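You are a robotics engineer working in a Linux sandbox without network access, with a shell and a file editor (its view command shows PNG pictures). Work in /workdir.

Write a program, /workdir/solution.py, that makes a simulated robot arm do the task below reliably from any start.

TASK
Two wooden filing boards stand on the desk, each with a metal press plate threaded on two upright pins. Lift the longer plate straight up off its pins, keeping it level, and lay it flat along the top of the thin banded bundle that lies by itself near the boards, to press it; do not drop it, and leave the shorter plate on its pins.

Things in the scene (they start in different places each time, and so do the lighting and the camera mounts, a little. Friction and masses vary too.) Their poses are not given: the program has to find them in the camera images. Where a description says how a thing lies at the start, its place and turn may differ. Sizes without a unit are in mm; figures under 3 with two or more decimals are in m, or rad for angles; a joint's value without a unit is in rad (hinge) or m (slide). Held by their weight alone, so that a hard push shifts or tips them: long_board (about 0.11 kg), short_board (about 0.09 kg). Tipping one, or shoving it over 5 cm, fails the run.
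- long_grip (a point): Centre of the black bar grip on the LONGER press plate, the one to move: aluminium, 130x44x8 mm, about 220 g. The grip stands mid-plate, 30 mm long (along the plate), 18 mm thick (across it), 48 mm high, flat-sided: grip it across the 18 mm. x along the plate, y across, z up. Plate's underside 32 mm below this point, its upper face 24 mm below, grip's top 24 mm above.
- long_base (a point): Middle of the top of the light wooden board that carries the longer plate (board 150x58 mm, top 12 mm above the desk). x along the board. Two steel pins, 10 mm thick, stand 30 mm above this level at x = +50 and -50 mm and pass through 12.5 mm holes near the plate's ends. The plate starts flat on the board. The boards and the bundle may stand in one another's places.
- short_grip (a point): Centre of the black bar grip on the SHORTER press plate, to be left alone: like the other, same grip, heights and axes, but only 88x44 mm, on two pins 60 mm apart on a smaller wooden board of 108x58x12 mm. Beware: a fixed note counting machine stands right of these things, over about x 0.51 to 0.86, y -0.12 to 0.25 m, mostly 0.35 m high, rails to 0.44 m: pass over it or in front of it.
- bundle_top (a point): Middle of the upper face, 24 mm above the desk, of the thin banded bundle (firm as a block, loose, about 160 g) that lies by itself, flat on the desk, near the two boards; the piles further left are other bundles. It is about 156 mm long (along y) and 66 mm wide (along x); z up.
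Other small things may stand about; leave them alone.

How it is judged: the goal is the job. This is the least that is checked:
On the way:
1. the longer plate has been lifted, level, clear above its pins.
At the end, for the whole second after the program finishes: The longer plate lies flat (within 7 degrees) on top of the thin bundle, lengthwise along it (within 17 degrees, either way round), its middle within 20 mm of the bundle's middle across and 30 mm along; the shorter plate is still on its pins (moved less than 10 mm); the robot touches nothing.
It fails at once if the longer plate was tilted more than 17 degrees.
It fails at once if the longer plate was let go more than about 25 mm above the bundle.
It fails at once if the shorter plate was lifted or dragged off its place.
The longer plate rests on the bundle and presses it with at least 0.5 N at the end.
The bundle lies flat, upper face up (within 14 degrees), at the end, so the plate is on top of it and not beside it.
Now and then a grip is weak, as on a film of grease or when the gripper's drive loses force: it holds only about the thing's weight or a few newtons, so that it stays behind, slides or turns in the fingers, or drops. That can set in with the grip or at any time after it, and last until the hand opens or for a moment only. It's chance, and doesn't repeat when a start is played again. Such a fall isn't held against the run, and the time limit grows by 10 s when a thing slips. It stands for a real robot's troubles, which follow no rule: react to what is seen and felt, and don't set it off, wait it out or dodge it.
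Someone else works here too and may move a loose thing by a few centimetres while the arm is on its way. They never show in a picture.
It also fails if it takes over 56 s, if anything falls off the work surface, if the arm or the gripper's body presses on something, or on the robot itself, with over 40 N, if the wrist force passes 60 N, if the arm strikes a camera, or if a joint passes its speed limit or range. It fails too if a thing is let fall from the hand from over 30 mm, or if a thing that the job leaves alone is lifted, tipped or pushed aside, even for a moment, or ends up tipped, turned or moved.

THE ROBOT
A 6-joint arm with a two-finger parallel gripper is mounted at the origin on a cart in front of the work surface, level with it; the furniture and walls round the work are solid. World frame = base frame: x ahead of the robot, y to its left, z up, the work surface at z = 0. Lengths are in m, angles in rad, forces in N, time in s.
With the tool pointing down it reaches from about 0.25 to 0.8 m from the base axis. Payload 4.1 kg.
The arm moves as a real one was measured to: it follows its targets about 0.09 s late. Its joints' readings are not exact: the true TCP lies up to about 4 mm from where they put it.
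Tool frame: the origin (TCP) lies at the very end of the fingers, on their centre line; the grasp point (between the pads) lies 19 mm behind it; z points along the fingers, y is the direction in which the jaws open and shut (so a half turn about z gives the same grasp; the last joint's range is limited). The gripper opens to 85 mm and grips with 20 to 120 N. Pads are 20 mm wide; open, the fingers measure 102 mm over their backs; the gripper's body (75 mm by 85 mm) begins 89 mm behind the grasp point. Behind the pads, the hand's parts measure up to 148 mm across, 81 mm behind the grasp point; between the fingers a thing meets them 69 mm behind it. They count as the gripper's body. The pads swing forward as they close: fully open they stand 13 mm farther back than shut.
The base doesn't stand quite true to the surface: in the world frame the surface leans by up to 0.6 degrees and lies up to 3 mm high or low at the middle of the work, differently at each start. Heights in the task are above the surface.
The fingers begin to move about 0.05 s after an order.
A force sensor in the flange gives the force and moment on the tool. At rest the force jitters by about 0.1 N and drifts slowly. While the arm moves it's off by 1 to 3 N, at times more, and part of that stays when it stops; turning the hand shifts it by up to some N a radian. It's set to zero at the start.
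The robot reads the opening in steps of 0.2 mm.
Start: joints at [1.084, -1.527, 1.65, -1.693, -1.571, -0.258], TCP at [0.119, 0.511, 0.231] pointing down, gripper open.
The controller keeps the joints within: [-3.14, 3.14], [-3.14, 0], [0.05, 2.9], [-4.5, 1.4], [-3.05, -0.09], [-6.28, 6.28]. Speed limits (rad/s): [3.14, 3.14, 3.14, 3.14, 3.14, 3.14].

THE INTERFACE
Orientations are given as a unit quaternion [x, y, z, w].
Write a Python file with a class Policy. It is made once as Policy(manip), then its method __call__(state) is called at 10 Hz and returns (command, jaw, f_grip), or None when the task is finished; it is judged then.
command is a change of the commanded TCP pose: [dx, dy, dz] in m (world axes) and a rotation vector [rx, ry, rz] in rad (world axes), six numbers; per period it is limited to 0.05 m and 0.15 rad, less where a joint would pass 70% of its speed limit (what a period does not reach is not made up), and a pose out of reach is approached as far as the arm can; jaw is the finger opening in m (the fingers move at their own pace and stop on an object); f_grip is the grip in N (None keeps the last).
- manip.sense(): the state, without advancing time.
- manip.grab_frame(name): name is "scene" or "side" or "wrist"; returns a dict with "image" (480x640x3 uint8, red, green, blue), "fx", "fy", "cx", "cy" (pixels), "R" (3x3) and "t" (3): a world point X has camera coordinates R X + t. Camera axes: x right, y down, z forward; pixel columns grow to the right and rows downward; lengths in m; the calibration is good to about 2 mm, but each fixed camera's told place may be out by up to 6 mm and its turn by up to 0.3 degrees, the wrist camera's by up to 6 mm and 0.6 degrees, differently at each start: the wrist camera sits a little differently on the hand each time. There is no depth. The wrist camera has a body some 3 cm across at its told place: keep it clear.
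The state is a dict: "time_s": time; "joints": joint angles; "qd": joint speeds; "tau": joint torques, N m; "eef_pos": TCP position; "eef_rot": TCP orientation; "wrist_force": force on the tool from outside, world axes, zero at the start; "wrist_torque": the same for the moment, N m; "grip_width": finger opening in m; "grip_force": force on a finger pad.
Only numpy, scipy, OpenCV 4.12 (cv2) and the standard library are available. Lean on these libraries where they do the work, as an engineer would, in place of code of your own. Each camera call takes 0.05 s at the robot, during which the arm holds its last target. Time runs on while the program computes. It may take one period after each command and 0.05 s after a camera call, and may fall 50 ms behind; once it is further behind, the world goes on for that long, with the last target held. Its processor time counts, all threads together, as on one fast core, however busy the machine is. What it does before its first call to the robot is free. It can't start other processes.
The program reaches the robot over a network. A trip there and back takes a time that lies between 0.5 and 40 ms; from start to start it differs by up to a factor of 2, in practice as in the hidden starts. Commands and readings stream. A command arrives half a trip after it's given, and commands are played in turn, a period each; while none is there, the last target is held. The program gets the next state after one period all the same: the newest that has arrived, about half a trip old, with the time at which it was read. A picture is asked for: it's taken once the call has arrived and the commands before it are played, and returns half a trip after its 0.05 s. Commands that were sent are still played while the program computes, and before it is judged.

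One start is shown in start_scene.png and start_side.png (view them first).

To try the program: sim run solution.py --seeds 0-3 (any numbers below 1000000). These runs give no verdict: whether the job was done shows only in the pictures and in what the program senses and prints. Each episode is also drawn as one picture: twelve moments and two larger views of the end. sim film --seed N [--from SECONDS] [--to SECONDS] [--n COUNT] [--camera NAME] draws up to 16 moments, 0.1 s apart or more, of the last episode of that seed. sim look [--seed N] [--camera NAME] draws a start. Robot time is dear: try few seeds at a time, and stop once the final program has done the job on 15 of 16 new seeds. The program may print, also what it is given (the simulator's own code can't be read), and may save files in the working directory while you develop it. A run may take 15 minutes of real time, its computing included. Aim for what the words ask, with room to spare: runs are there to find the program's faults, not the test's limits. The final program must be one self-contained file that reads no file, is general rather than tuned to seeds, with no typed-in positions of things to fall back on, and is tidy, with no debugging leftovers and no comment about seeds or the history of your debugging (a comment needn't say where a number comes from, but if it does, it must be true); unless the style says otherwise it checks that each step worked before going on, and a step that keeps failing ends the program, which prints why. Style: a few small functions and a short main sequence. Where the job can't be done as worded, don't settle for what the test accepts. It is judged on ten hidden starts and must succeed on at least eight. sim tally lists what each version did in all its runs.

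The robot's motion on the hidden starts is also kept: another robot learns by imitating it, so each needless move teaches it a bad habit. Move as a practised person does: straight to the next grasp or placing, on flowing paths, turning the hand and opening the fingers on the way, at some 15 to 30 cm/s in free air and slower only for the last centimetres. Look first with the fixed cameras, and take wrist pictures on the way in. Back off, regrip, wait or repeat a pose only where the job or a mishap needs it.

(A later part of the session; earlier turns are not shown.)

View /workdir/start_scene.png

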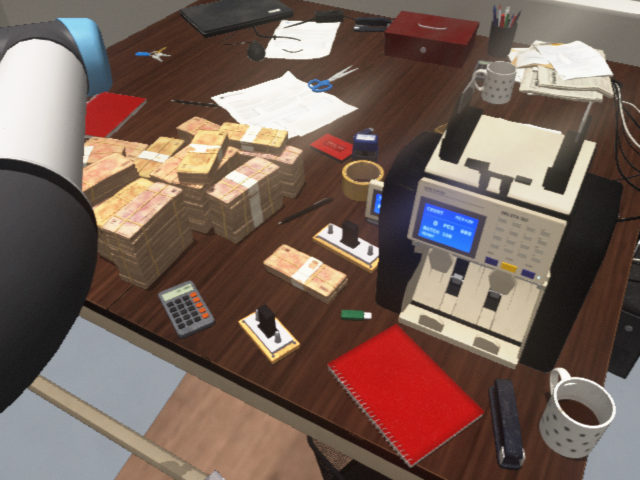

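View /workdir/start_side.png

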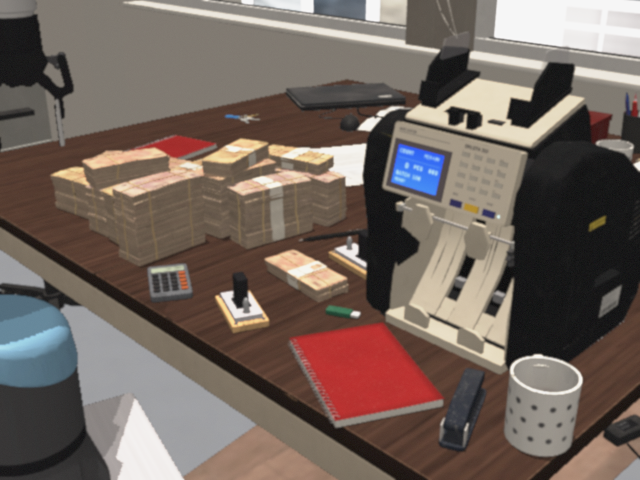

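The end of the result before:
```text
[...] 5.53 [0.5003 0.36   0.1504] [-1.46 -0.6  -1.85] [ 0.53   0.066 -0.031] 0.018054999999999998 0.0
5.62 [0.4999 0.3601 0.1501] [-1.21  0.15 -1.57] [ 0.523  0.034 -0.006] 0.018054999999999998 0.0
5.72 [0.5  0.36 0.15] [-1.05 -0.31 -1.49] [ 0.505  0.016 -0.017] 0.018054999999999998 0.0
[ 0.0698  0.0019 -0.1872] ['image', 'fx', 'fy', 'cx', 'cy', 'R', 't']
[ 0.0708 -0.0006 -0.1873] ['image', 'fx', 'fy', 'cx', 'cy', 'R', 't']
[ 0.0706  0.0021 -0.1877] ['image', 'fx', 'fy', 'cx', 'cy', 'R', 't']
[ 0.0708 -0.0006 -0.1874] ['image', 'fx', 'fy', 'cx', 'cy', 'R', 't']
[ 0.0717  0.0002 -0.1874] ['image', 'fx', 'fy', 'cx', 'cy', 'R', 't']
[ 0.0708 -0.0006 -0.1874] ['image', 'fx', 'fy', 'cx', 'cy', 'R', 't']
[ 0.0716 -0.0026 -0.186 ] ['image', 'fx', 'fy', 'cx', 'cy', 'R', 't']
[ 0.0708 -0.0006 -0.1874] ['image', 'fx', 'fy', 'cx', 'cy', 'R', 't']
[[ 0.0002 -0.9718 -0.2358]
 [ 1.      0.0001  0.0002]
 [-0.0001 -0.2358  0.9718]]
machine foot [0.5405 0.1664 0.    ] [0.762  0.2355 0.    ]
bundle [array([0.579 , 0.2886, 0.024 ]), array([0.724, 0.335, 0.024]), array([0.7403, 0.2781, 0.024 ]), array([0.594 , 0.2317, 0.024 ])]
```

```bash
cd /workdir; cat > clr.py <<'E'
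import numpy as np
from scipy.spatial.transform import Rotation as Ro
np.set_printoptions(linewidth=200)
def clear(x,y,z,yaw,tilt):
    R=(Ro.from_euler('z',yaw)*Ro.from_euler('y',tilt)*Ro.from_euler('x',np.pi)).as_matrix()
    g=np.array([x,y,z]);a=R[:,2];w=g-.2895*a
    q1=np.arctan2(w[1],w[0])-np.arcsin(.134/np.hypot(*w[:2]))
    n=np.array([-np.sin(q1),np.cos(q1),0]);e=np.cross(a,n);e/=np.linalg.norm(e)
    w1=w-.1*e; f=w1-.127*n
    sh=np.array([0,0,.163])+.007*n;d=f-sh;L=np.linalg.norm(d);al=(.425**2-.392**2+L*L)/(2*L)
    if al>.425: return -999
    el=sh+d/L*al+np.cross(d/L,n)*np.sqrt(.425**2-al*al)
    S=[(f+(el-f)*t,.04) for t in np.linspace(0,.6,7)]+[(f+n*t,.04) for t in np.linspace(-.02,.127,6)]+[(w,.045),(w+.1*a,.045),(g-.12*a,.05)]+[(g-.081*a+s*.05*R[:,1],.02) for s in(-1,1)]+[(g-.168*a+.071*R[:,0],.025)]
    P=np.array([s[0] for s in S]);r=np.array([s[1] for s in S])
    Q=(P-[.54,.168,0])@Ro.from_euler('z',np.radians(16)).as_matrix()
    c=9
    for lo,hi in (((-.04,-.3,-1),(.27,.005,.35)),((.01,-.25,-1),(.15,-.045,.44))):
        dd=np.abs(Q-(np.add(lo,hi))/2)-np.subtract(hi,lo)/2
        c=min(c,(np.linalg.norm(np.maximum(dd,0),axis=1)+np.minimum(dd.max(1),0)-r).min())
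    return int(c*1000)
T=range(-40,45,10);print(list(T))
for x,y,yaw in [(.6,.345,90),(.585,.31,70),(.58,.315,105),(.6,.37,60),(.61,.34,90),(.61,.355,105),(.63,.33,75),(.659,.283,17),(.5,.35,90),(.52,.3,90),(.56,.4,55),(.75,.36,55),(.62,.32,130),(.62,.32,160),(.62,.32,45),(.68,.33,45),(.68,.33,90)]:
    print(x,y,yaw,[clear(x,y,.055,np.radians(yaw),np.radians(t)) for t in T])
E
python3 clr.py
```

```text
[-40, -30, -20, -10, 0, 10, 20, 30, 40]
0.6 0.345 90 [-75, -42, -51, -54, -42, 0, 41, 76, 96]
0.585 0.31 70 [-58, -43, -6, -28, -45, -33, 1, 36, 56]
0.58 0.315 105 [-105, -64, -50, -49, -45, -19, 23, 64, 97]
0.6 0.37 60 [-1, 10, -22, -52, -22, 9, 41, 58, 68]
0.61 0.34 90 [-82, -49, -58, -54, -45, -7, 34, 69, 90]
0.61 0.355 105 [-86, -76, -60, -49, -36, 7, 50, 86, 111]
0.63 0.33 75 [-78, -43, -51, -58, -45, -24, 12, 45, 58]
0.659 0.283 17 [1, 2, -26, -67, -57, -57, -46, -34, -999]
0.5 0.35 90 [-42, -3, 40, 17, 0, 26, 69, 111, 137]
0.52 0.3 90 [-50, -56, -12, 22, 0, -15, 21, 61, 98]
0.56 0.4 55 [52, 39, 0, -15, 12, 41, 71, 79, 86]
0.75 0.36 55 [-89, -114, -88, -63, -45, -35, -999, -999, -999]
0.62 0.32 130 [-109, -93, -75, -57, -45, -28, 9, 46, 80]
0.62 0.32 160 [-86, -69, -68, -43, -45, -43, -18, 12, 42]
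0.62 0.32 45 [-15, 3, -10, -52, -45, -34, -23, -4, 9]
0.68 0.33 45 [-23, -35, -67, -64, -45, -34, -28, -999, -999]
0.68 0.33 90 [-111, -88, -68, -65, -45, -32, 9, 41, 60]
```

```bash
cd /workdir; cat > col.py <<'E'
import pickle,glob,cv2,numpy as np
D=[pickle.load(open(f,'rb')) for f in sorted(glob.glob('data/*.pkl'))]
S=[pickle.load(open(f,'rb')) for f in sorted(glob.glob('sv/*.pkl'))]
def maps(im):
    f=cv2.GaussianBlur(im,(0,0),.7).astype('f4')+1;r,g,b=cv2.split(f)
    desk=(r>1.3*g)&(r<1.9*g)&(g>b)&(g<1.5*b)&(g<110)
    dg=np.percentile(g[desk],60)
    br=np.clip((np.log(g/dg)-.2)/.5,0,1);me=br*np.clip((b/r-.75)/.12,0,1)
    print(dg,np.median(f[desk],0),end=' | ')
    return (np.dstack([me,br,br])*255).astype('u1')
t=[maps(d['scene']['image'][150:390,150:470]) for d in D]
a=np.vstack([np.hstack(t[i:i+6]) for i in (0,6)])
t=[maps(s[1][k][1]['image']) for s in S for k in (5,7)]
cv2.imwrite('w.png',np.vstack([a]+[np.hstack(t[i::2]) for i in (0,1)]))
t=[cv2.resize(d['wrist']['image'][260:400,170:490,::-1],None,fx=2,fy=2,interpolation=cv2.INTER_CUBIC) for d in D]
cv2.imwrite('w2.png',np.vstack([np.hstack(t[i:i+3]) for i in (0,3,6,9)]))
E
python3 col.py
```

View /workdir/w.png

View /workdir/w2.png

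```text
53.0 [78. 52. 41.] | 45.0 [73. 44. 31.] | 45.0 [71. 44. 32.] | 47.0 [72. 46. 34.] | 47.0 [77. 46. 32.] | 51.0 [80. 50. 36.] | 50.0 [78. 49. 38.] | 52.0 [83. 51. 37.] | 49.0 [76. 48. 35.] | 42.0 [68. 41. 30.] | 55.0 [84. 54. 40.] | 41.0 [65. 40. 30.] | 70.0 [96. 69. 56.] | 67.0 [92. 66. 53.] | 63.0 [89. 62. 49.] | 61.0 [86. 60. 47.] | 68.0 [97. 67. 53.] | 65.0 [91. 63. 49.] |
```

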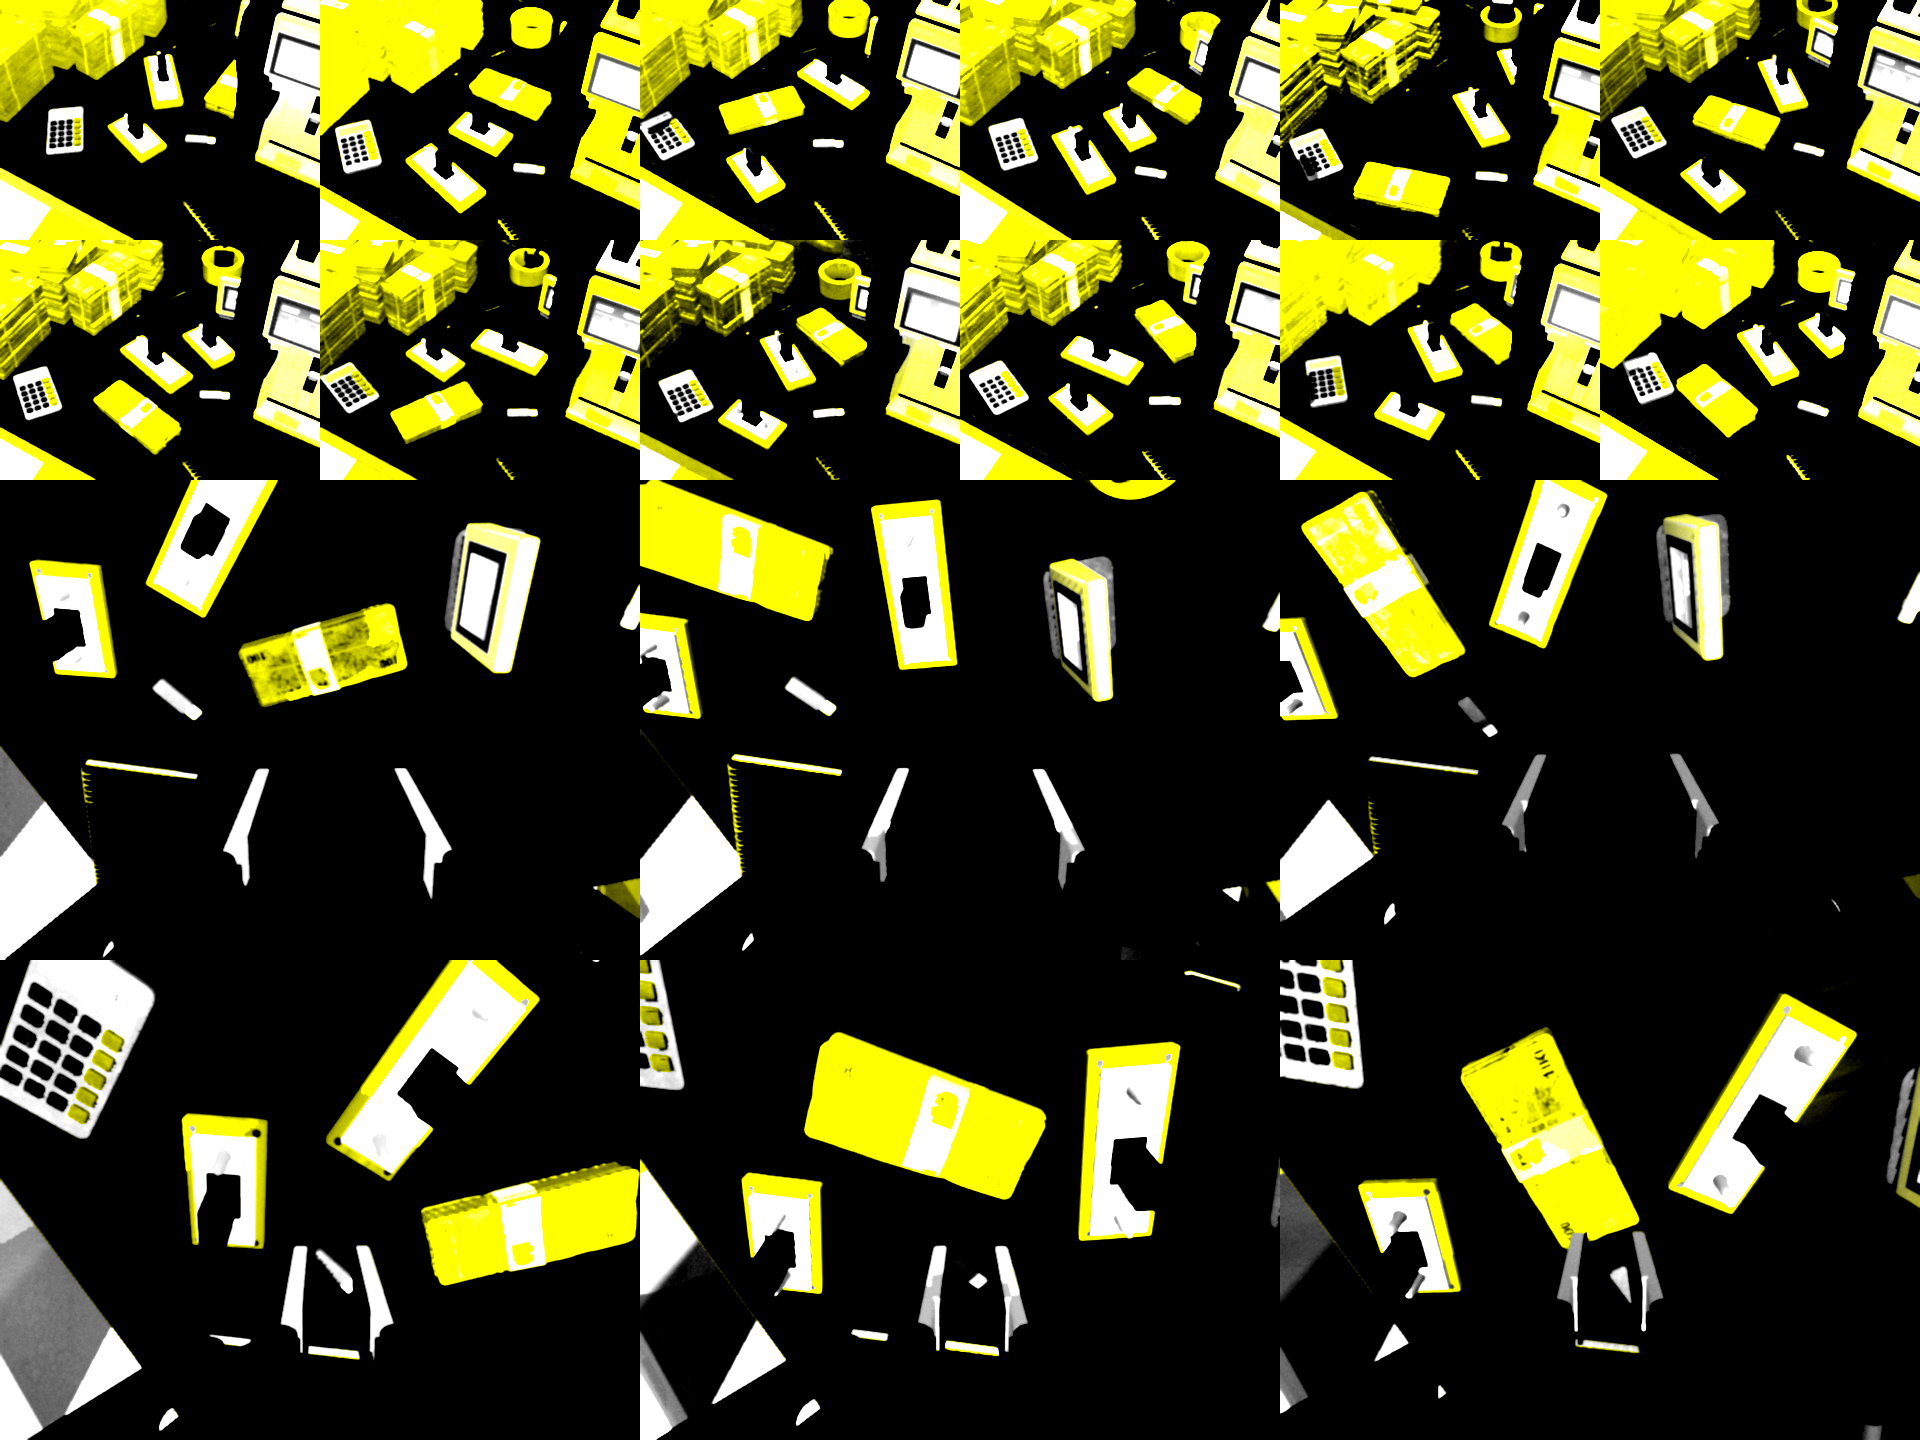

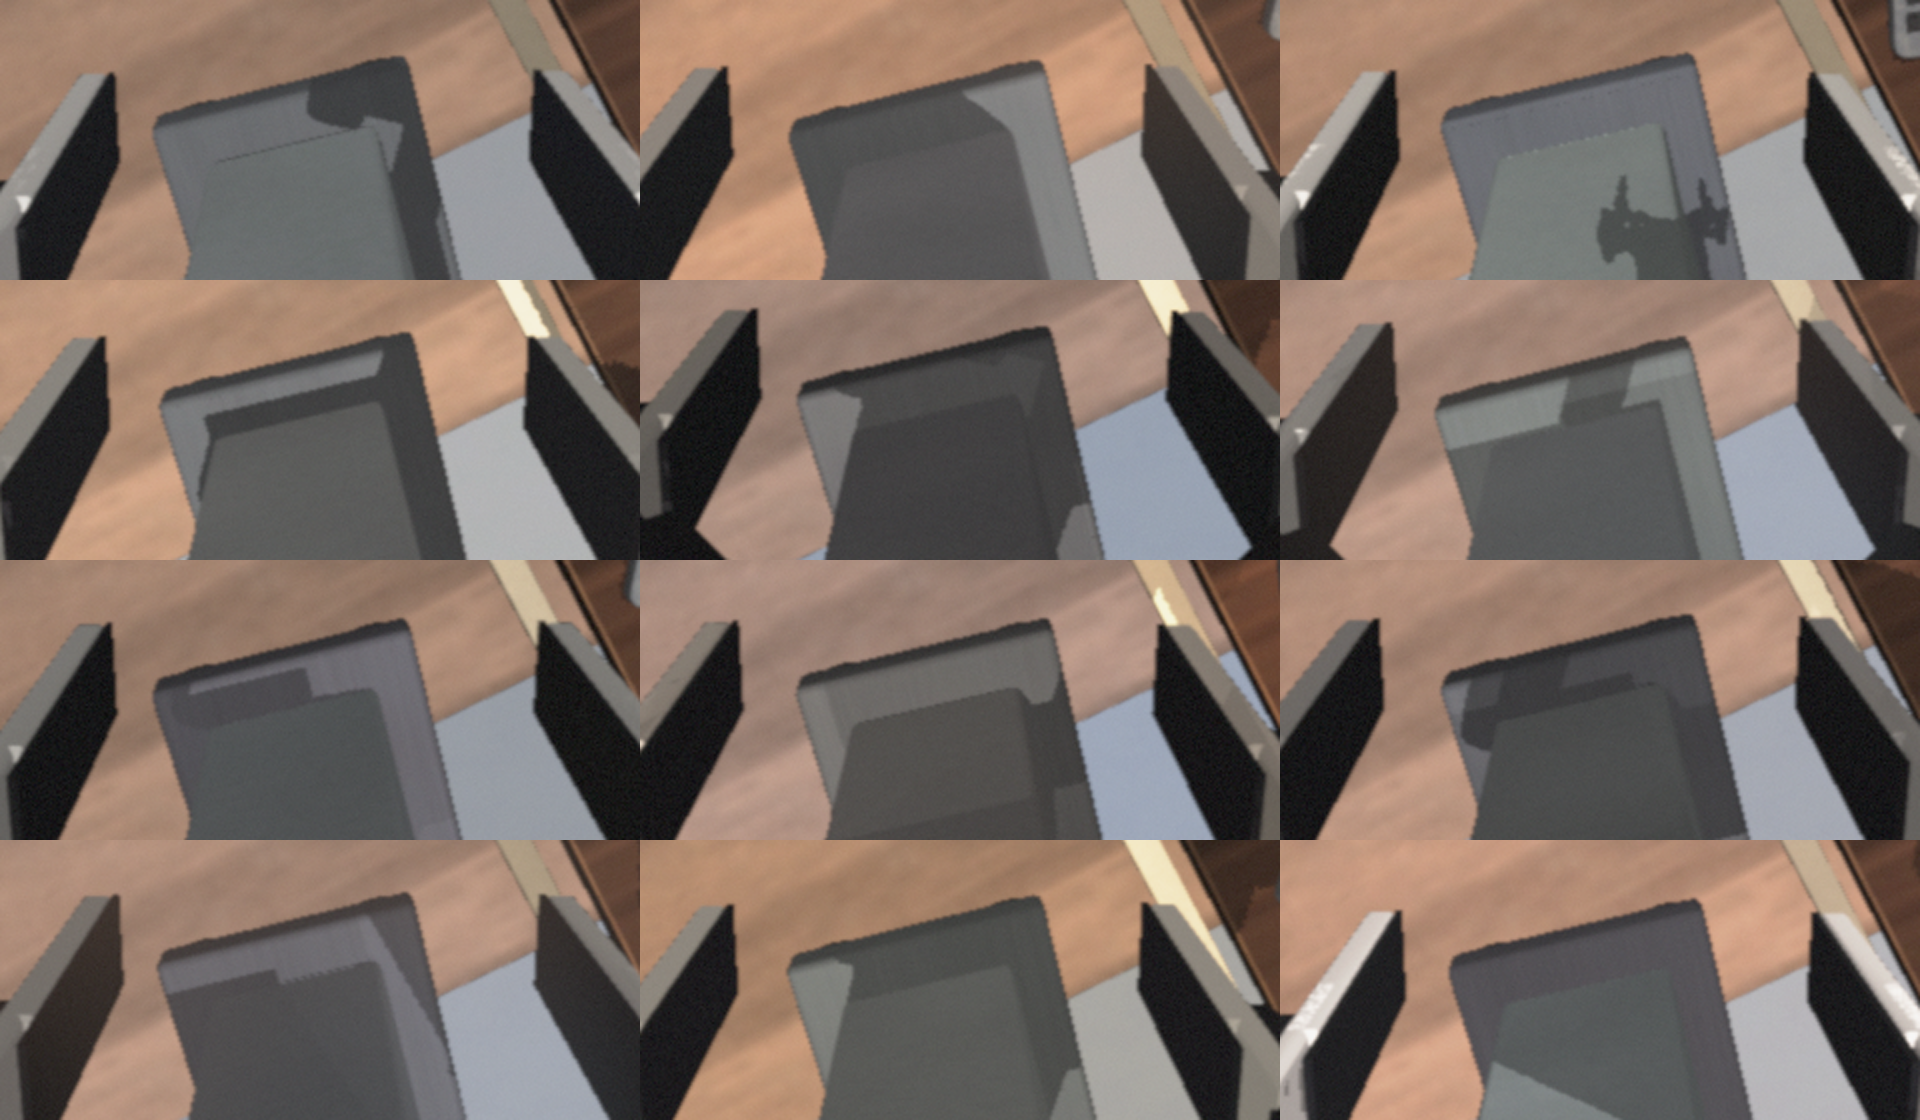

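```bash
cd /workdir; cat > solution.py <<'E'
"""Lift the longer press plate off its pins and lay it along the thin bundle.

A pose is (x, y, z, yaw, pitch, roll). A thing's pose is that of the middle of
its underside, x along its length. The hand's pose is that of its grasp point,
with z pointing up the fingers and the wrist camera on its +x side, so that
pitch leans the hand about the jaw axis and leaves a held plate level.
"""
from collections import namedtuple
from itertools import product

import cv2
import numpy as np
from scipy.interpolate import CubicHermiteSpline, PchipInterpolator
from scipy.optimize import approx_fprime, least_squares
from scipy.spatial.transform import Rotation

cv2.setNumThreads(1)

PERIOD = 0.1
CRUISE, CREEP, ACCELERATION = 0.28, 0.015, 0.7
METRIC = np.array([1, 1, 1, 0.22, 0.22, 0.22])  # path length per m and per rad
UP = np.array([0, 0, 1.0, 0, 0, 0])
JAW_OPEN, JAW_RELEASE, GRIP_FORCE, GRIP_THICKNESS = 0.050, 0.036, 40.0, 0.018
BOARD_TOP, BUNDLE_TOP, PIN_TOP, GRIP_TOP = 0.012, 0.024, 0.042, 0.068
GRASP_HEIGHT = 0.039  # of the grasp point above the plate's underside
STANDOFF = 0.065
ATTEMPTS = 4
SEARCH_AREA = np.array([[0.24, 0.14], [0.82, 0.48]])


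class Mishap(Exception):
    """A step did not work."""


# ---------------------------------------------------------------- geometry

def matrix(pose):
    T = np.eye(4)
    T[:3, :3] = Rotation.from_euler("ZYX", pose[3:]).as_matrix()
    T[:3, 3] = pose[:3]
    return T


def to_pose(T, near_yaw=0.0):
    yaw, pitch, roll = Rotation.from_matrix(T[:3, :3]).as_euler("ZYX")
    return np.r_[T[:3, 3], near_yaw + wrap(yaw - near_yaw, 2 * np.pi), pitch, roll]


def wrap(angle, period):
    return (angle + period / 2) % period - period / 2


def apply(T, points):
    return points @ T[:3, :3].T + T[:3, 3]


def box(x, y, z):
    """Corners of a box; each side is a (low, high) span or a centred width."""
    spans = [s if np.ndim(s) else (-s / 2, s / 2) for s in (x, y, z)]
    return np.array(list(product(*spans)))


HAND_TO_TCP = matrix([0, 0, -0.019, 0, 0, np.pi])


def hand_matrix(state):
    T = np.eye(4)
    T[:3, :3] = Rotation.from_quat(state["eef_rot"]).as_matrix()
    T[:3, 3] = state["eef_pos"]
    return T @ np.linalg.inv(HAND_TO_TCP)


def backed_off(hand, distance):
    return np.r_[hand[:3] + distance * matrix(hand)[:3, 2], hand[3:]]


# ---------------------------------------------------------------- clearance

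# Fixed obstacles as (frame, corners): the counting machine's body, its rails, the piles.
MACHINE_FRAME = matrix([0.54, 0.168, 0, np.radians(16), 0, 0])
MACHINE = box((-0.03, 0.26), (-0.30, 0.004), (0, 0.35))
OBSTACLES = [(MACHINE_FRAME, MACHINE),
             (MACHINE_FRAME, box((0.01, 0.15), (-0.25, -0.045), (0, 0.44))),
             (np.eye(4), box((0.24, 0.80), (0.49, 0.80), (0, 0.14)))]
# Spheres (x, y, z, radius) round the knuckles, body, camera and last wrist link.
HAND_SPHERES = np.array([[0, -0.048, 0.081, 0.02], [0, 0.048, 0.081, 0.02], [0, 0, 0.125, 0.05],
                         [0.071, 0, 0.168, 0.025], [0, 0, 0.2, 0.045], [0, 0, 0.29, 0.045]])


def arm_spheres(hands):
    """Centres and radii of spheres covering hand, wrist and forearm, and spare reach."""
    R = Rotation.from_euler("ZYX", hands[:, 3:]).as_matrix()
    centres = list(hands[:, :3] + np.einsum("nij,kj->kni", R, HAND_SPHERES[:, :3]))
    wrist = centres[-1]
    pan = np.arctan2(wrist[:, 1], wrist[:, 0]) - np.arcsin(0.134 / np.hypot(*wrist[:, :2].T))
    left = np.c_[-np.sin(pan), np.cos(pan), 0 * pan]
    outward = np.cross(left, R[:, :, 2])
    forearm_end = wrist - 0.1 * outward / np.linalg.norm(outward, axis=1)[:, None] - 0.127 * left
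    span = forearm_end - [0, 0, 0.163]
    reach = np.linalg.norm(span, axis=1)[:, None]
    along = np.minimum((0.392 ** 2 - 0.425 ** 2 + reach ** 2) / (2 * reach), 0.392)
    to_elbow = (np.cross(span, left) * np.sqrt(0.392 ** 2 - along ** 2) - span * along) / reach
    centres += [forearm_end + s * to_elbow for s in (0.1, 0.2, 0.3, 0.4)]
    centres += [forearm_end + s * left for s in np.linspace(-0.02, 0.127, 6)]
    return np.array(centres), np.r_[HAND_SPHERES[:, 3], [0.04] * 10], 0.80 - reach[:, 0]


def clearance(hands):
    """Least distance of the arm from the obstacles and from full stretch, per hand pose."""
    centres, radii, least = arm_spheres(np.atleast_2d(hands))
    for frame, corners in OBSTACLES:
        local = apply(np.linalg.inv(frame), centres)
        out = np.maximum(corners[0] - local, local - corners[-1])
        distance = np.linalg.norm(np.maximum(out, 0), axis=2) + np.minimum(out.max(axis=2), 0)
        least = np.minimum(least, (distance - radii[:, None]).min(axis=0))
    return least


def plan(plate, bundle, hand):
    """Grasp yaw, lean and placing yaw with the least turning that keeps the arm clear."""
    options = []
    for flip, turn_long_way, lean in product((0, 1), (0, 1), np.radians(np.arange(-40, 41, 5))):
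        first = wrap(plate[3] - hand[3], np.pi)
        second = wrap(bundle[3] - plate[3], np.pi)
        first -= flip * np.copysign(np.pi, first)
        second -= turn_long_way * np.copysign(np.pi, second)
        options.append((hand[3] + first, lean, hand[3] + first + second))
    yaw, lean, end_yaw = np.array(options).T
    room = np.inf
    for s in np.linspace(0, 1, 7):
        lift = 0.04 if 0 < s < 1 else 0
        point = (1 - s) * plate[:3] + s * (bundle[:3] + [0, 0, BUNDLE_TOP])
        point = np.tile(point + [0, 0, GRASP_HEIGHT + lift], (len(yaw), 1))
        room = np.minimum(room, clearance(np.c_[point, (1 - s) * yaw + s * end_yaw, lean, 0 * yaw]))
    cost = (np.abs(yaw - hand[3]) + np.abs(end_yaw - yaw) + np.abs(lean) + np.abs(lean - hand[4]) / 2
            + 50 * np.maximum(0.035 - room, 0) + 300 * np.maximum(0.008 - room, 0))
    return options[np.argmin(cost)]


# ---------------------------------------------------------------- vision

# Pictures are reduced to two channels: brighter than the desk, and bare metal.
WARM, METAL, BLACK = (255, 0), (255, 255), (0, 0)
# Parts are listed bottom first; `channels` weighs the two channels in a comparison.
Model = namedtuple("Model", "parts channels")
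Sighting = namedtuple("Sighting", "pose misfit seen")


def plate_model(length, pin_x=None):
    """A press plate; with `pin_x`, together with its board and pins."""
    plate = [(box(length, 0.044, (0, 0.008)), METAL)]
    grip = [(box(0.034, 0.026, (0.008, 0.011)), BLACK), (box(0.030, 0.018, (0.008, 0.056)), BLACK)]
    if pin_x is None:
        return Model(plate + grip, np.float32([0, 1]))
    board = [(box(length + 0.02, 0.058, (-BOARD_TOP, 0)), WARM)]
    pins = [(box(0.008, 0.008, (0.008, 0.028)) + [x, 0, 0], METAL) for x in (-pin_x, pin_x)]
    return Model(board + plate + pins + grip, np.float32([1, 1]))


LONG_ON_BOARD, SHORT_ON_BOARD = plate_model(0.130, 0.05), plate_model(0.088, 0.03)
PLATE = plate_model(0.130)
BUNDLE = Model([(box(0.156, 0.066, (0, BUNDLE_TOP)), WARM)], np.float32([1, 0.4]))
# How far a fit may be expected to stray in each pose coordinate.
ON_DESK = np.array([0.05, 0.05, 0.0005, 1, 0.001, 0.001])
ON_PINS = np.array([0.05, 0.05, 0.005, 1, 0.001, 0.001])
ANYWHERE = np.array([0.05, 0.05, 0.05, 1, 0.2, 0.2])


def project(P, points):
    uvw = points @ P[:, :3].T + P[:, 3]
    return uvw[..., :2] / np.maximum(uvw[..., 2:], 0.01)


def fill(canvas, pixels, colour):
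    cv2.fillConvexPoly(canvas, cv2.convexHull(np.int32(pixels * 16)), colour, shift=4)


def camera_matrices(frame):
    K = np.array([[frame["fx"], 0, frame["cx"]], [0, frame["fy"], frame["cy"]], [0, 0, 1]])
    return K, np.vstack([np.c_[frame["R"], frame["t"]], [0, 0, 0, 1]])


def material_maps(image):
    red, green, blue = cv2.split(cv2.GaussianBlur(image, (3, 3), 0.7).astype(np.float32) + 1)
    r, g, b = red[::6, ::6], green[::6, ::6], blue[::6, ::6]
    desk = (r > 1.3 * g) & (r < 1.9 * g) & (g > b) & (g < 1.5 * b) & (g < 100)
    level = float(np.percentile(g[desk] if desk.any() else g, 65))
    bright = np.clip((green / level - 1.25) / 0.35, 0, 1)
    return cv2.merge([bright, bright * np.clip((blue / red - 0.80) / 0.08, 0, 1)])


def wrist_camera_shift(frame, hand, opening):
    """Error of the wrist camera's told place, in its own axes, from the two open pads."""
    K, extrinsic = camera_matrices(frame)
    to_camera = extrinsic @ hand
    darkness = np.clip(100 - frame["image"].max(axis=2).astype(np.float32), 0, 50)
    tips, found = [], []
    for y in (-opening / 2, opening / 2):
        tip = apply(to_camera, np.array([0, y, -0.006]))
        pad = project(K @ to_camera[:3], box(0.02, (y, y), (-0.006, 0.03)))
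        pixel = project(K @ np.eye(3, 4), tip)
        u, v = np.int32(pixel) - (16, 34)
        template = np.zeros((68, 32), np.float32)
        fill(template, pad - (u, v), 1)
        score = cv2.matchTemplate(darkness[v - 26:v + 94, u - 26:u + 58], template, cv2.TM_CCOEFF_NORMED)
        _, best, _, place = cv2.minMaxLoc(score)
        if best < 0.6:
            print("finger pads not recognised: using the wrist camera's told place")
            return np.zeros(3)
        tips.append(tip)
        found.append(pixel + place - 26)
    return least_squares(lambda d: (project(K @ np.eye(3, 4), tips + d) - found).ravel(), np.zeros(3)).x


class View:
    """One picture, in which box models are searched for and fitted."""

    def __init__(self, frame, shift=0.0):
        K, extrinsic = camera_matrices(frame)
        extrinsic[:3, 3] += shift
        self.P, self.focal = K @ extrinsic[:3], K[0, 0]
        self.maps = material_maps(frame["image"])
        self.visible = np.ones(self.maps.shape[:2], np.float32)

    def hide(self, T, corners):
        fill(self.visible, project(self.P @ T, corners), 0)

    def search(self, model, height, area, cell=0.004):
        """Best match of the model's plan view with the picture laid flat at that height."""
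        half = 26
        xs, ys = (np.arange(lo - half * cell, hi + half * cell, cell) for lo, hi in area.T)
        grid = np.dstack([*np.meshgrid(xs, ys), np.full((len(ys), len(xs)), height + 0.01)])
        pixels = project(self.P, grid).astype(np.float32)
        maps, visible = (cv2.remap(m, pixels, None, cv2.INTER_LINEAR) for m in (self.maps, self.visible))
        evidence = np.dstack([maps, np.ones_like(visible)]) * visible[..., None]
        results = []
        for yaw in np.radians(np.arange(0, 180, 10)):
            T = matrix([half, half, 0, yaw, 0, 0])
            drawing = np.zeros((2 * half + 1, 2 * half + 1, 2), np.uint8)
            for corners, colour in model.parts:
                fill(drawing, apply(T, corners / cell * 0.95)[:, :2], colour)
            region = cv2.dilate(drawing[..., 0], np.ones((5, 5)))[..., None] / 255 * model.channels
            wanted = drawing / 255
            # Each visible cell earns a quarter, less its difference from the drawing.
            template = np.dstack([region * (2 * wanted - 1), (region * (0.25 - wanted)).sum(axis=2)])
            _, score, _, (i, j) = cv2.minMaxLoc(cv2.matchTemplate(evidence, np.float32(template), cv2.TM_CCORR))
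            results.append((score, xs[i + half], ys[j + half], height, yaw, 0, 0))
        return np.array(max(results)[1:])

    def fit(self, model, guess, spread):
        """Refine a pose by drawing the model and comparing it with the picture."""
        outline = project(self.P @ matrix(guess), np.vstack([c for c, _ in model.parts]))
        scale = (self.P @ np.r_[guess[:3], 1])[2] / self.focal / 0.002  # to cells of 2 mm
        low = np.maximum(outline.min(axis=0) * scale - 8, 0)
        high = np.minimum(outline.max(axis=0) * scale + 8, np.array(self.visible.shape[::-1]) * scale)
        size = np.int32(high - low)
        if size.min() < 12:
            return Sighting(guess, 1.0, 0.0)
        crop = np.array([[2 * scale, 0, -2 * low[0]], [0, 2 * scale, -2 * low[1]], [0, 0, 1]])

        def shrink(image):
            return cv2.resize(image, size, interpolation=cv2.INTER_AREA)

        def draw(pose):
            canvas = np.zeros((2 * size[1], 2 * size[0], 2), np.uint8)
            P = crop @ self.P @ matrix(pose)
            for corners, colour in model.parts:
                fill(canvas, project(P, corners), colour)
            return shrink(canvas) * np.float32(1 / 255)

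        maps, visible = (shrink(cv2.warpAffine(m, crop[:2], 2 * size)) for m in (self.maps, self.visible))
        weight = visible[..., None] * model.channels
        step = np.array([0.001, 0.001, 0.002, 0.02, 0.03, 0.04])
        free = np.eye(6)[spread > 0.002] * step

        def residual(x):
            difference = cv2.GaussianBlur((draw(guess + x @ free) - maps) * weight, (7, 7), 1.3)
            return np.r_[difference[::2, ::2].ravel(), 0.3 * (x @ free) / spread]

        x = least_squares(residual, np.zeros(len(free)), lambda x: approx_fprime(x, residual, 1.0),
                          method="lm", max_nfev=9, xtol=0.02, ftol=0.003).x
        pose = guess + x @ free
        drawing = draw(pose)
        region = cv2.dilate(drawing[..., 0], np.ones((5, 5)))[..., None] * weight
        misfit = (np.abs(drawing - maps) * region).sum() / max(region.sum(), 1)
        whole = cv2.contourArea(cv2.convexHull(np.float32(outline * scale)))
        return Sighting(pose, misfit, (drawing[..., 0] * visible).sum() / whole)

    def find(self, model, height, spread, near=None, least_seen=0.3):
        """The model's pose, anywhere or within a few centimetres of `near`; None if not seen."""
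        area = SEARCH_AREA if near is None else near[:2] + np.array([[-0.06], [0.06]])
        sighting = self.fit(model, self.search(model, height, area), spread)
        return sighting.pose if sighting.misfit < 0.16 and sighting.seen > least_seen else None
E
cat > tp.py <<'E'
import pickle,glob,cv2,numpy as np,time
from solution import *
np.set_printoptions(precision=4,suppress=True,linewidth=170)
D=[pickle.load(open(f,'rb')) for f in sorted(glob.glob('data/*.pkl'))]
S=[pickle.load(open(f,'rb')) for f in sorted(glob.glob('sv/*.pkl'))]
def over(im,v,model,pose,c):
    for corners,_ in model.parts:
        cv2.polylines(im,[cv2.convexHull(np.int32(project(v.P@matrix(pose),corners)*16))],True,c,1,cv2.LINE_AA,4)
def go(f,v,sp=ON_DESK):
    im=f['image'][...,::-1].copy()
    for n,m,h,s in(('L',LONG_ON_BOARD,.012,sp),('S',SHORT_ON_BOARD,.012,sp),('B',BUNDLE,0,ON_DESK),('P',PLATE,.012,ANYWHERE)):
        t=time.time();g=v.search(m,h,SEARCH_AREA);t1=time.time();r=v.fit(m,g,s)
        print('  ',n,r.pose,'mis %.3f seen %.2f'%r[1:],'%.0f %.0f ms'%((t1-t)*1e3,(time.time()-t1)*1e3))
        if n!='P' and r.misfit<.16: over(im,v,m,r.pose,{'L':(0,255,0),'S':(255,0,0),'B':(0,0,255)}[n])
    return im
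if __name__=='__main__':
  o=[]
  for d in D:
    print('shift',wrist_camera_shift(d['wrist'],hand_matrix(d['st']),d['st']['grip_width'])*1e3)
    v=View(d['scene']);v.hide(MACHINE_FRAME,MACHINE)
    im=go(d['scene'],v);im[v.visible==0,0]=120
    o.append(im[150:390,150:470])
  a=[np.hstack(o[i:i+6]) for i in (0,6)]
  for s in S:
    o=[]
    for k in(1,3,7):
        f=s[1][k][1];v=View(f);v.visible[330:]=0;print('wrist',k);o.append(go(f,v,ON_PINS)[:400])
    a.append(np.hstack(o))
  cv2.imwrite('w.png',np.vstack(a))
E
OMP_NUM_THREADS=1 python3 tp.py
```

View /workdir/w.png

```text
shift [ 2.6468  2.6657 -2.6717]
   L [0.5721 0.4105 0.012  0.9618 0.     0.    ] mis 0.102 seen 0.80 348 11 ms
   S [0.5735 0.1565 0.012  0.6377 0.     0.    ] mis 0.020 seen 0.00 344 13 ms
   B [0.6638 0.2894 0.     0.2653 0.     0.    ] mis 0.084 seen 0.54 345 11 ms
   P [0.5612 0.1714 0.0207 0.7114 0.0073 0.0032] mis 0.008 seen 0.00 356 14 ms
shift [-2.8563  1.7085 -3.543 ]
   L [0.3842 0.2902 0.012  1.5494 0.     0.    ] mis 0.071 seen 0.76 349 9 ms
   S [0.5004 0.3233 0.012  1.7861 0.     0.    ] mis 0.077 seen 0.64 346 12 ms
   B [0.8175 0.4883 0.     0.7296 0.     0.    ] mis 0.159 seen 1.01 344 12 ms
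   P [0.3814 0.288  0.0152 1.5263 0.0594 0.1653] mis 0.076 seen 0.62 343 11 ms
shift [ 2.072   3.108  -0.0004]
   L [0.6146 0.3538 0.012  1.6193 0.     0.    ] mis 0.058 seen 0.70 356 11 ms
   S [0.5767 0.1506 0.012  0.6478 0.     0.    ] mis 0.008 seen 0.00 343 15 ms
   B [0.4539 0.3909 0.     2.7648 0.     0.    ] mis 0.055 seen 1.04 346 12 ms
   P [0.6117 0.3509 0.0155 1.6007 0.0273 0.056 ] mis 0.071 seen 0.55 349 13 ms
shift [ 0.9985 -0.8584 -4.4089]
   L [0.3867 0.3218 0.012  1.3459 0.     0.    ] mis 0.075 seen 0.77 347 10 ms
   S [0.5755 0.1554 0.012  0.6922 0.     0.    ] mis 0.003 seen 0.00 344 13 ms
   B [0.6188 0.3456 0.     1.6975 0.     0.    ] mis 0.069 seen 1.02 342 14 ms
   P [0.3922 0.3309 0.0008 1.3434 0.0073 0.102 ] mis 0.094 seen 0.63 341 20 ms
shift [ 2.6775 -6.3189 -0.8991]
   L [0.5999 0.3181 0.012  1.1457 0.     0.    ] mis 0.070 seen 0.72 342 10 ms
   S [0.5759 0.1487 0.012  0.6312 0.     0.    ] mis 0.012 seen 0.00 346 12 ms
   B [0.3692 0.2902 0.     2.1054 0.     0.    ] mis 0.065 seen 1.04 345 13 ms
   P [0.6018 0.3209 0.0088 1.1401 0.0149 0.1085] mis 0.090 seen 0.60 344 15 ms
shift [ 1.2609 -3.2855  1.8239]
   L [0.6074 0.3753 0.012  1.1184 0.     0.    ] mis 0.072 seen 0.72 349 10 ms
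   S [0.3422 0.2779 0.012  1.5656 0.     0.    ] mis 0.067 seen 0.71 347 16 ms
   B [0.4643 0.3567 0.     1.9548 0.     0.    ] mis 0.064 seen 1.01 344 11 ms
   P [ 0.5586  0.164   0.0275  0.7464  0.0122 -0.003 ] mis 0.010 seen 0.00 341 11 ms
shift [ 2.8013 -0.18   -5.265 ]
   L [0.5145 0.3628 0.012  1.5183 0.     0.    ] mis 0.062 seen 0.72 348 9 ms
   S [0.5737 0.1472 0.012  0.4704 0.     0.    ] mis 0.024 seen 0.00 346 12 ms
   B [0.4    0.2901 0.     1.5978 0.     0.    ] mis 0.052 seen 1.03 344 11 ms
   P [0.515  0.3633 0.0111 1.5107 0.0117 0.068 ] mis 0.071 seen 0.61 342 16 ms
shift [-0.6207  0.4193 -2.6691]
   L [0.5961 0.3236 0.012  1.8267 0.     0.    ] mis 0.056 seen 0.68 346 12 ms
   S [0.5747 0.1523 0.012  0.6448 0.     0.    ] mis 0.025 seen 0.00 344 12 ms
   B [0.3855 0.3024 0.     2.8789 0.     0.    ] mis 0.067 seen 1.01 347 9 ms
   P [0.5944 0.3215 0.0137 1.7901 0.046  0.0749] mis 0.060 seen 0.55 348 11 ms
shift [-0.4177 -0.7304 -3.5433]
   L [0.5106 0.3638 0.012  1.1844 0.     0.    ] mis 0.066 seen 0.75 348 9 ms
   S [0.3575 0.2903 0.012  1.7502 0.     0.    ] mis 0.064 seen 0.65 352 13 ms
   B [0.6218 0.3528 0.     1.4272 0.     0.    ] mis 0.074 seen 1.03 350 11 ms
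   P [0.5114 0.3655 0.0104 1.1785 0.014  0.0661] mis 0.098 seen 0.63 353 10 ms
shift [ 3.6481 -1.1381 -3.545 ]
   L [0.4797 0.368  0.012  1.843  0.     0.    ] mis 0.048 seen 0.69 345 14 ms
   S [0.3741 0.3087 0.012  1.526  0.     0.    ] mis 0.063 seen 0.69 345 10 ms
   B [0.6278 0.3332 0.     1.2995 0.     0.    ] mis 0.077 seen 1.02 344 12 ms
   P [0.4749 0.3626 0.0178 1.8223 0.0327 0.0892] mis 0.063 seen 0.57 348 11 ms
shift [-2.924   1.7363  1.825 ]
   L [0.5266 0.3665 0.012  1.1762 0.     0.    ] mis 0.081 seen 0.75 353 9 ms
   S [0.3838 0.2755 0.012  1.8961 0.     0.    ] mis 0.068 seen 0.68 350 11 ms
   B [0.6347 0.3288 0.     1.4504 0.     0.    ] mis 0.060 seen 0.95 349 15 ms
   P [0.531  0.3726 0.0061 1.1616 0.003  0.0987] mis 0.096 seen 0.63 351 20 ms
shift [3.1249 3.4651 0.9064]
   L [0.5139 0.3563 0.012  1.3233 0.     0.    ] mis 0.074 seen 0.72 353 12 ms
   S [0.5735 0.1555 0.012  0.6015 0.     0.    ] mis 0.017 seen 0.00 353 15 ms
   B [0.3631 0.3296 0.     1.5806 0.     0.    ] mis 0.067 seen 1.04 352 9 ms
   P [0.5104 0.353  0.016  1.2873 0.0398 0.1045] mis 0.093 seen 0.59 345 13 ms
wrist 1
   L [0.5674 0.4042 0.0077 0.9908 0.     0.    ] mis 0.036 seen 0.78 345 22 ms
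   S [0.4274 0.3197 0.0053 1.4901 0.     0.    ] mis 0.054 seen 0.78 352 17 ms
   B [0.6625 0.288  0.     0.2977 0.     0.    ] mis 0.071 seen 0.58 363 11 ms
   P [0.5662 0.405  0.0099 0.9937 0.0002 0.1512] mis 0.032 seen 0.68 346 17 ms
wrist 3
   L [0.565  0.4009 0.0141 0.9947 0.     0.    ] mis 0.039 seen 0.90 345 16 ms
   S [0.4249 0.317  0.0144 1.4741 0.     0.    ] mis 0.057 seen 0.72 352 17 ms
   B [0.6611 0.2836 0.     0.2857 0.     0.    ] mis 0.089 seen 1.02 348 10 ms
   P [0.5642 0.4007 0.0118 0.9973 0.0448 0.0464] mis 0.038 seen 0.86 349 14 ms
wrist 7
   L [0.5664 0.4028 0.0106 0.9911 0.     0.    ] mis 0.035 seen 0.79 350 19 ms
   S [0.4253 0.3182 0.0122 1.4823 0.     0.    ] mis 0.063 seen 0.72 350 18 ms
   B [0.6606 0.2863 0.     0.2891 0.     0.    ] mis 0.074 seen 1.04 346 11 ms
   P [ 0.5654  0.4032  0.0123  0.9912 -0.0015  0.1604] mis 0.030 seen 0.72 351 14 ms
wrist 1
   L [0.622  0.3458 0.0013 1.6602 0.     0.    ] mis 0.050 seen 0.70 351 14 ms
   S [0.3531 0.2699 0.0093 1.4211 0.     0.    ] mis 0.060 seen 0.57 361 19 ms
   B [0.4561 0.3827 0.     2.788  0.     0.    ] mis 0.066 seen 1.03 350 10 ms
   P [ 0.6175  0.3465  0.0074  1.6628 -0.0133  0.1341] mis 0.041 seen 0.62 349 18 ms
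wrist 3
   L [0.617  0.3443 0.0054 1.655  0.     0.    ] mis 0.046 seen 0.87 349 9 ms
   S [0.3585 0.2711 0.0183 1.3938 0.     0.    ] mis 0.109 seen 0.67 346 14 ms
   B [0.4595 0.3795 0.     2.7861 0.     0.    ] mis 0.069 seen 1.02 347 8 ms
   P [ 0.617   0.3431 -0.0004  1.6573  0.028  -0.0014] mis 0.054 seen 0.80 347 14 ms
wrist 7
   L [0.6183 0.3443 0.0053 1.6668 0.     0.    ] mis 0.048 seen 0.71 349 16 ms
   S [0.7429 0.4106 0.012  1.9431 0.     0.    ] mis 0.000 seen 0.00 346 11 ms
   B [0.4737 0.3722 0.     2.7869 0.     0.    ] mis 0.060 seen 1.03 345 8 ms
   P [0.6183 0.343  0.0035 1.654  0.0113 0.0624] mis 0.050 seen 0.62 347 12 ms
wrist 1
   L [0.6106 0.3752 0.0007 1.1554 0.     0.    ] mis 0.051 seen 0.72 346 17 ms
   S [0.3447 0.2699 0.01   1.6037 0.     0.    ] mis 0.088 seen 0.56 348 18 ms
   B [0.4655 0.3535 0.     1.9791 0.     0.    ] mis 0.076 seen 1.02 347 8 ms
   P [0.6059 0.3763 0.0078 1.149  0.008  0.1404] mis 0.041 seen 0.63 347 14 ms
wrist 3
   L [0.6065 0.3716 0.0033 1.1419 0.     0.    ] mis 0.047 seen 0.87 344 18 ms
   S [0.3532 0.2705 0.0279 1.5652 0.     0.    ] mis 0.130 seen 0.65 345 13 ms
   B [0.4656 0.3478 0.     1.9871 0.     0.    ] mis 0.106 seen 1.02 348 12 ms
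   P [ 0.6063  0.3709  0.0015  1.142   0.0526 -0.0337] mis 0.057 seen 0.81 347 18 ms
wrist 7
   L [0.608  0.3714 0.0034 1.1523 0.     0.    ] mis 0.047 seen 0.72 348 19 ms
   S [0.3495 0.2754 0.0258 1.5475 0.     0.    ] mis 0.107 seen 0.62 344 15 ms
   B [0.4661 0.3491 0.     1.9796 0.     0.    ] mis 0.088 seen 1.03 342 10 ms
   P [ 0.6043  0.3737  0.0088  1.154  -0.0033  0.1818] mis 0.044 seen 0.63 342 17 ms
```

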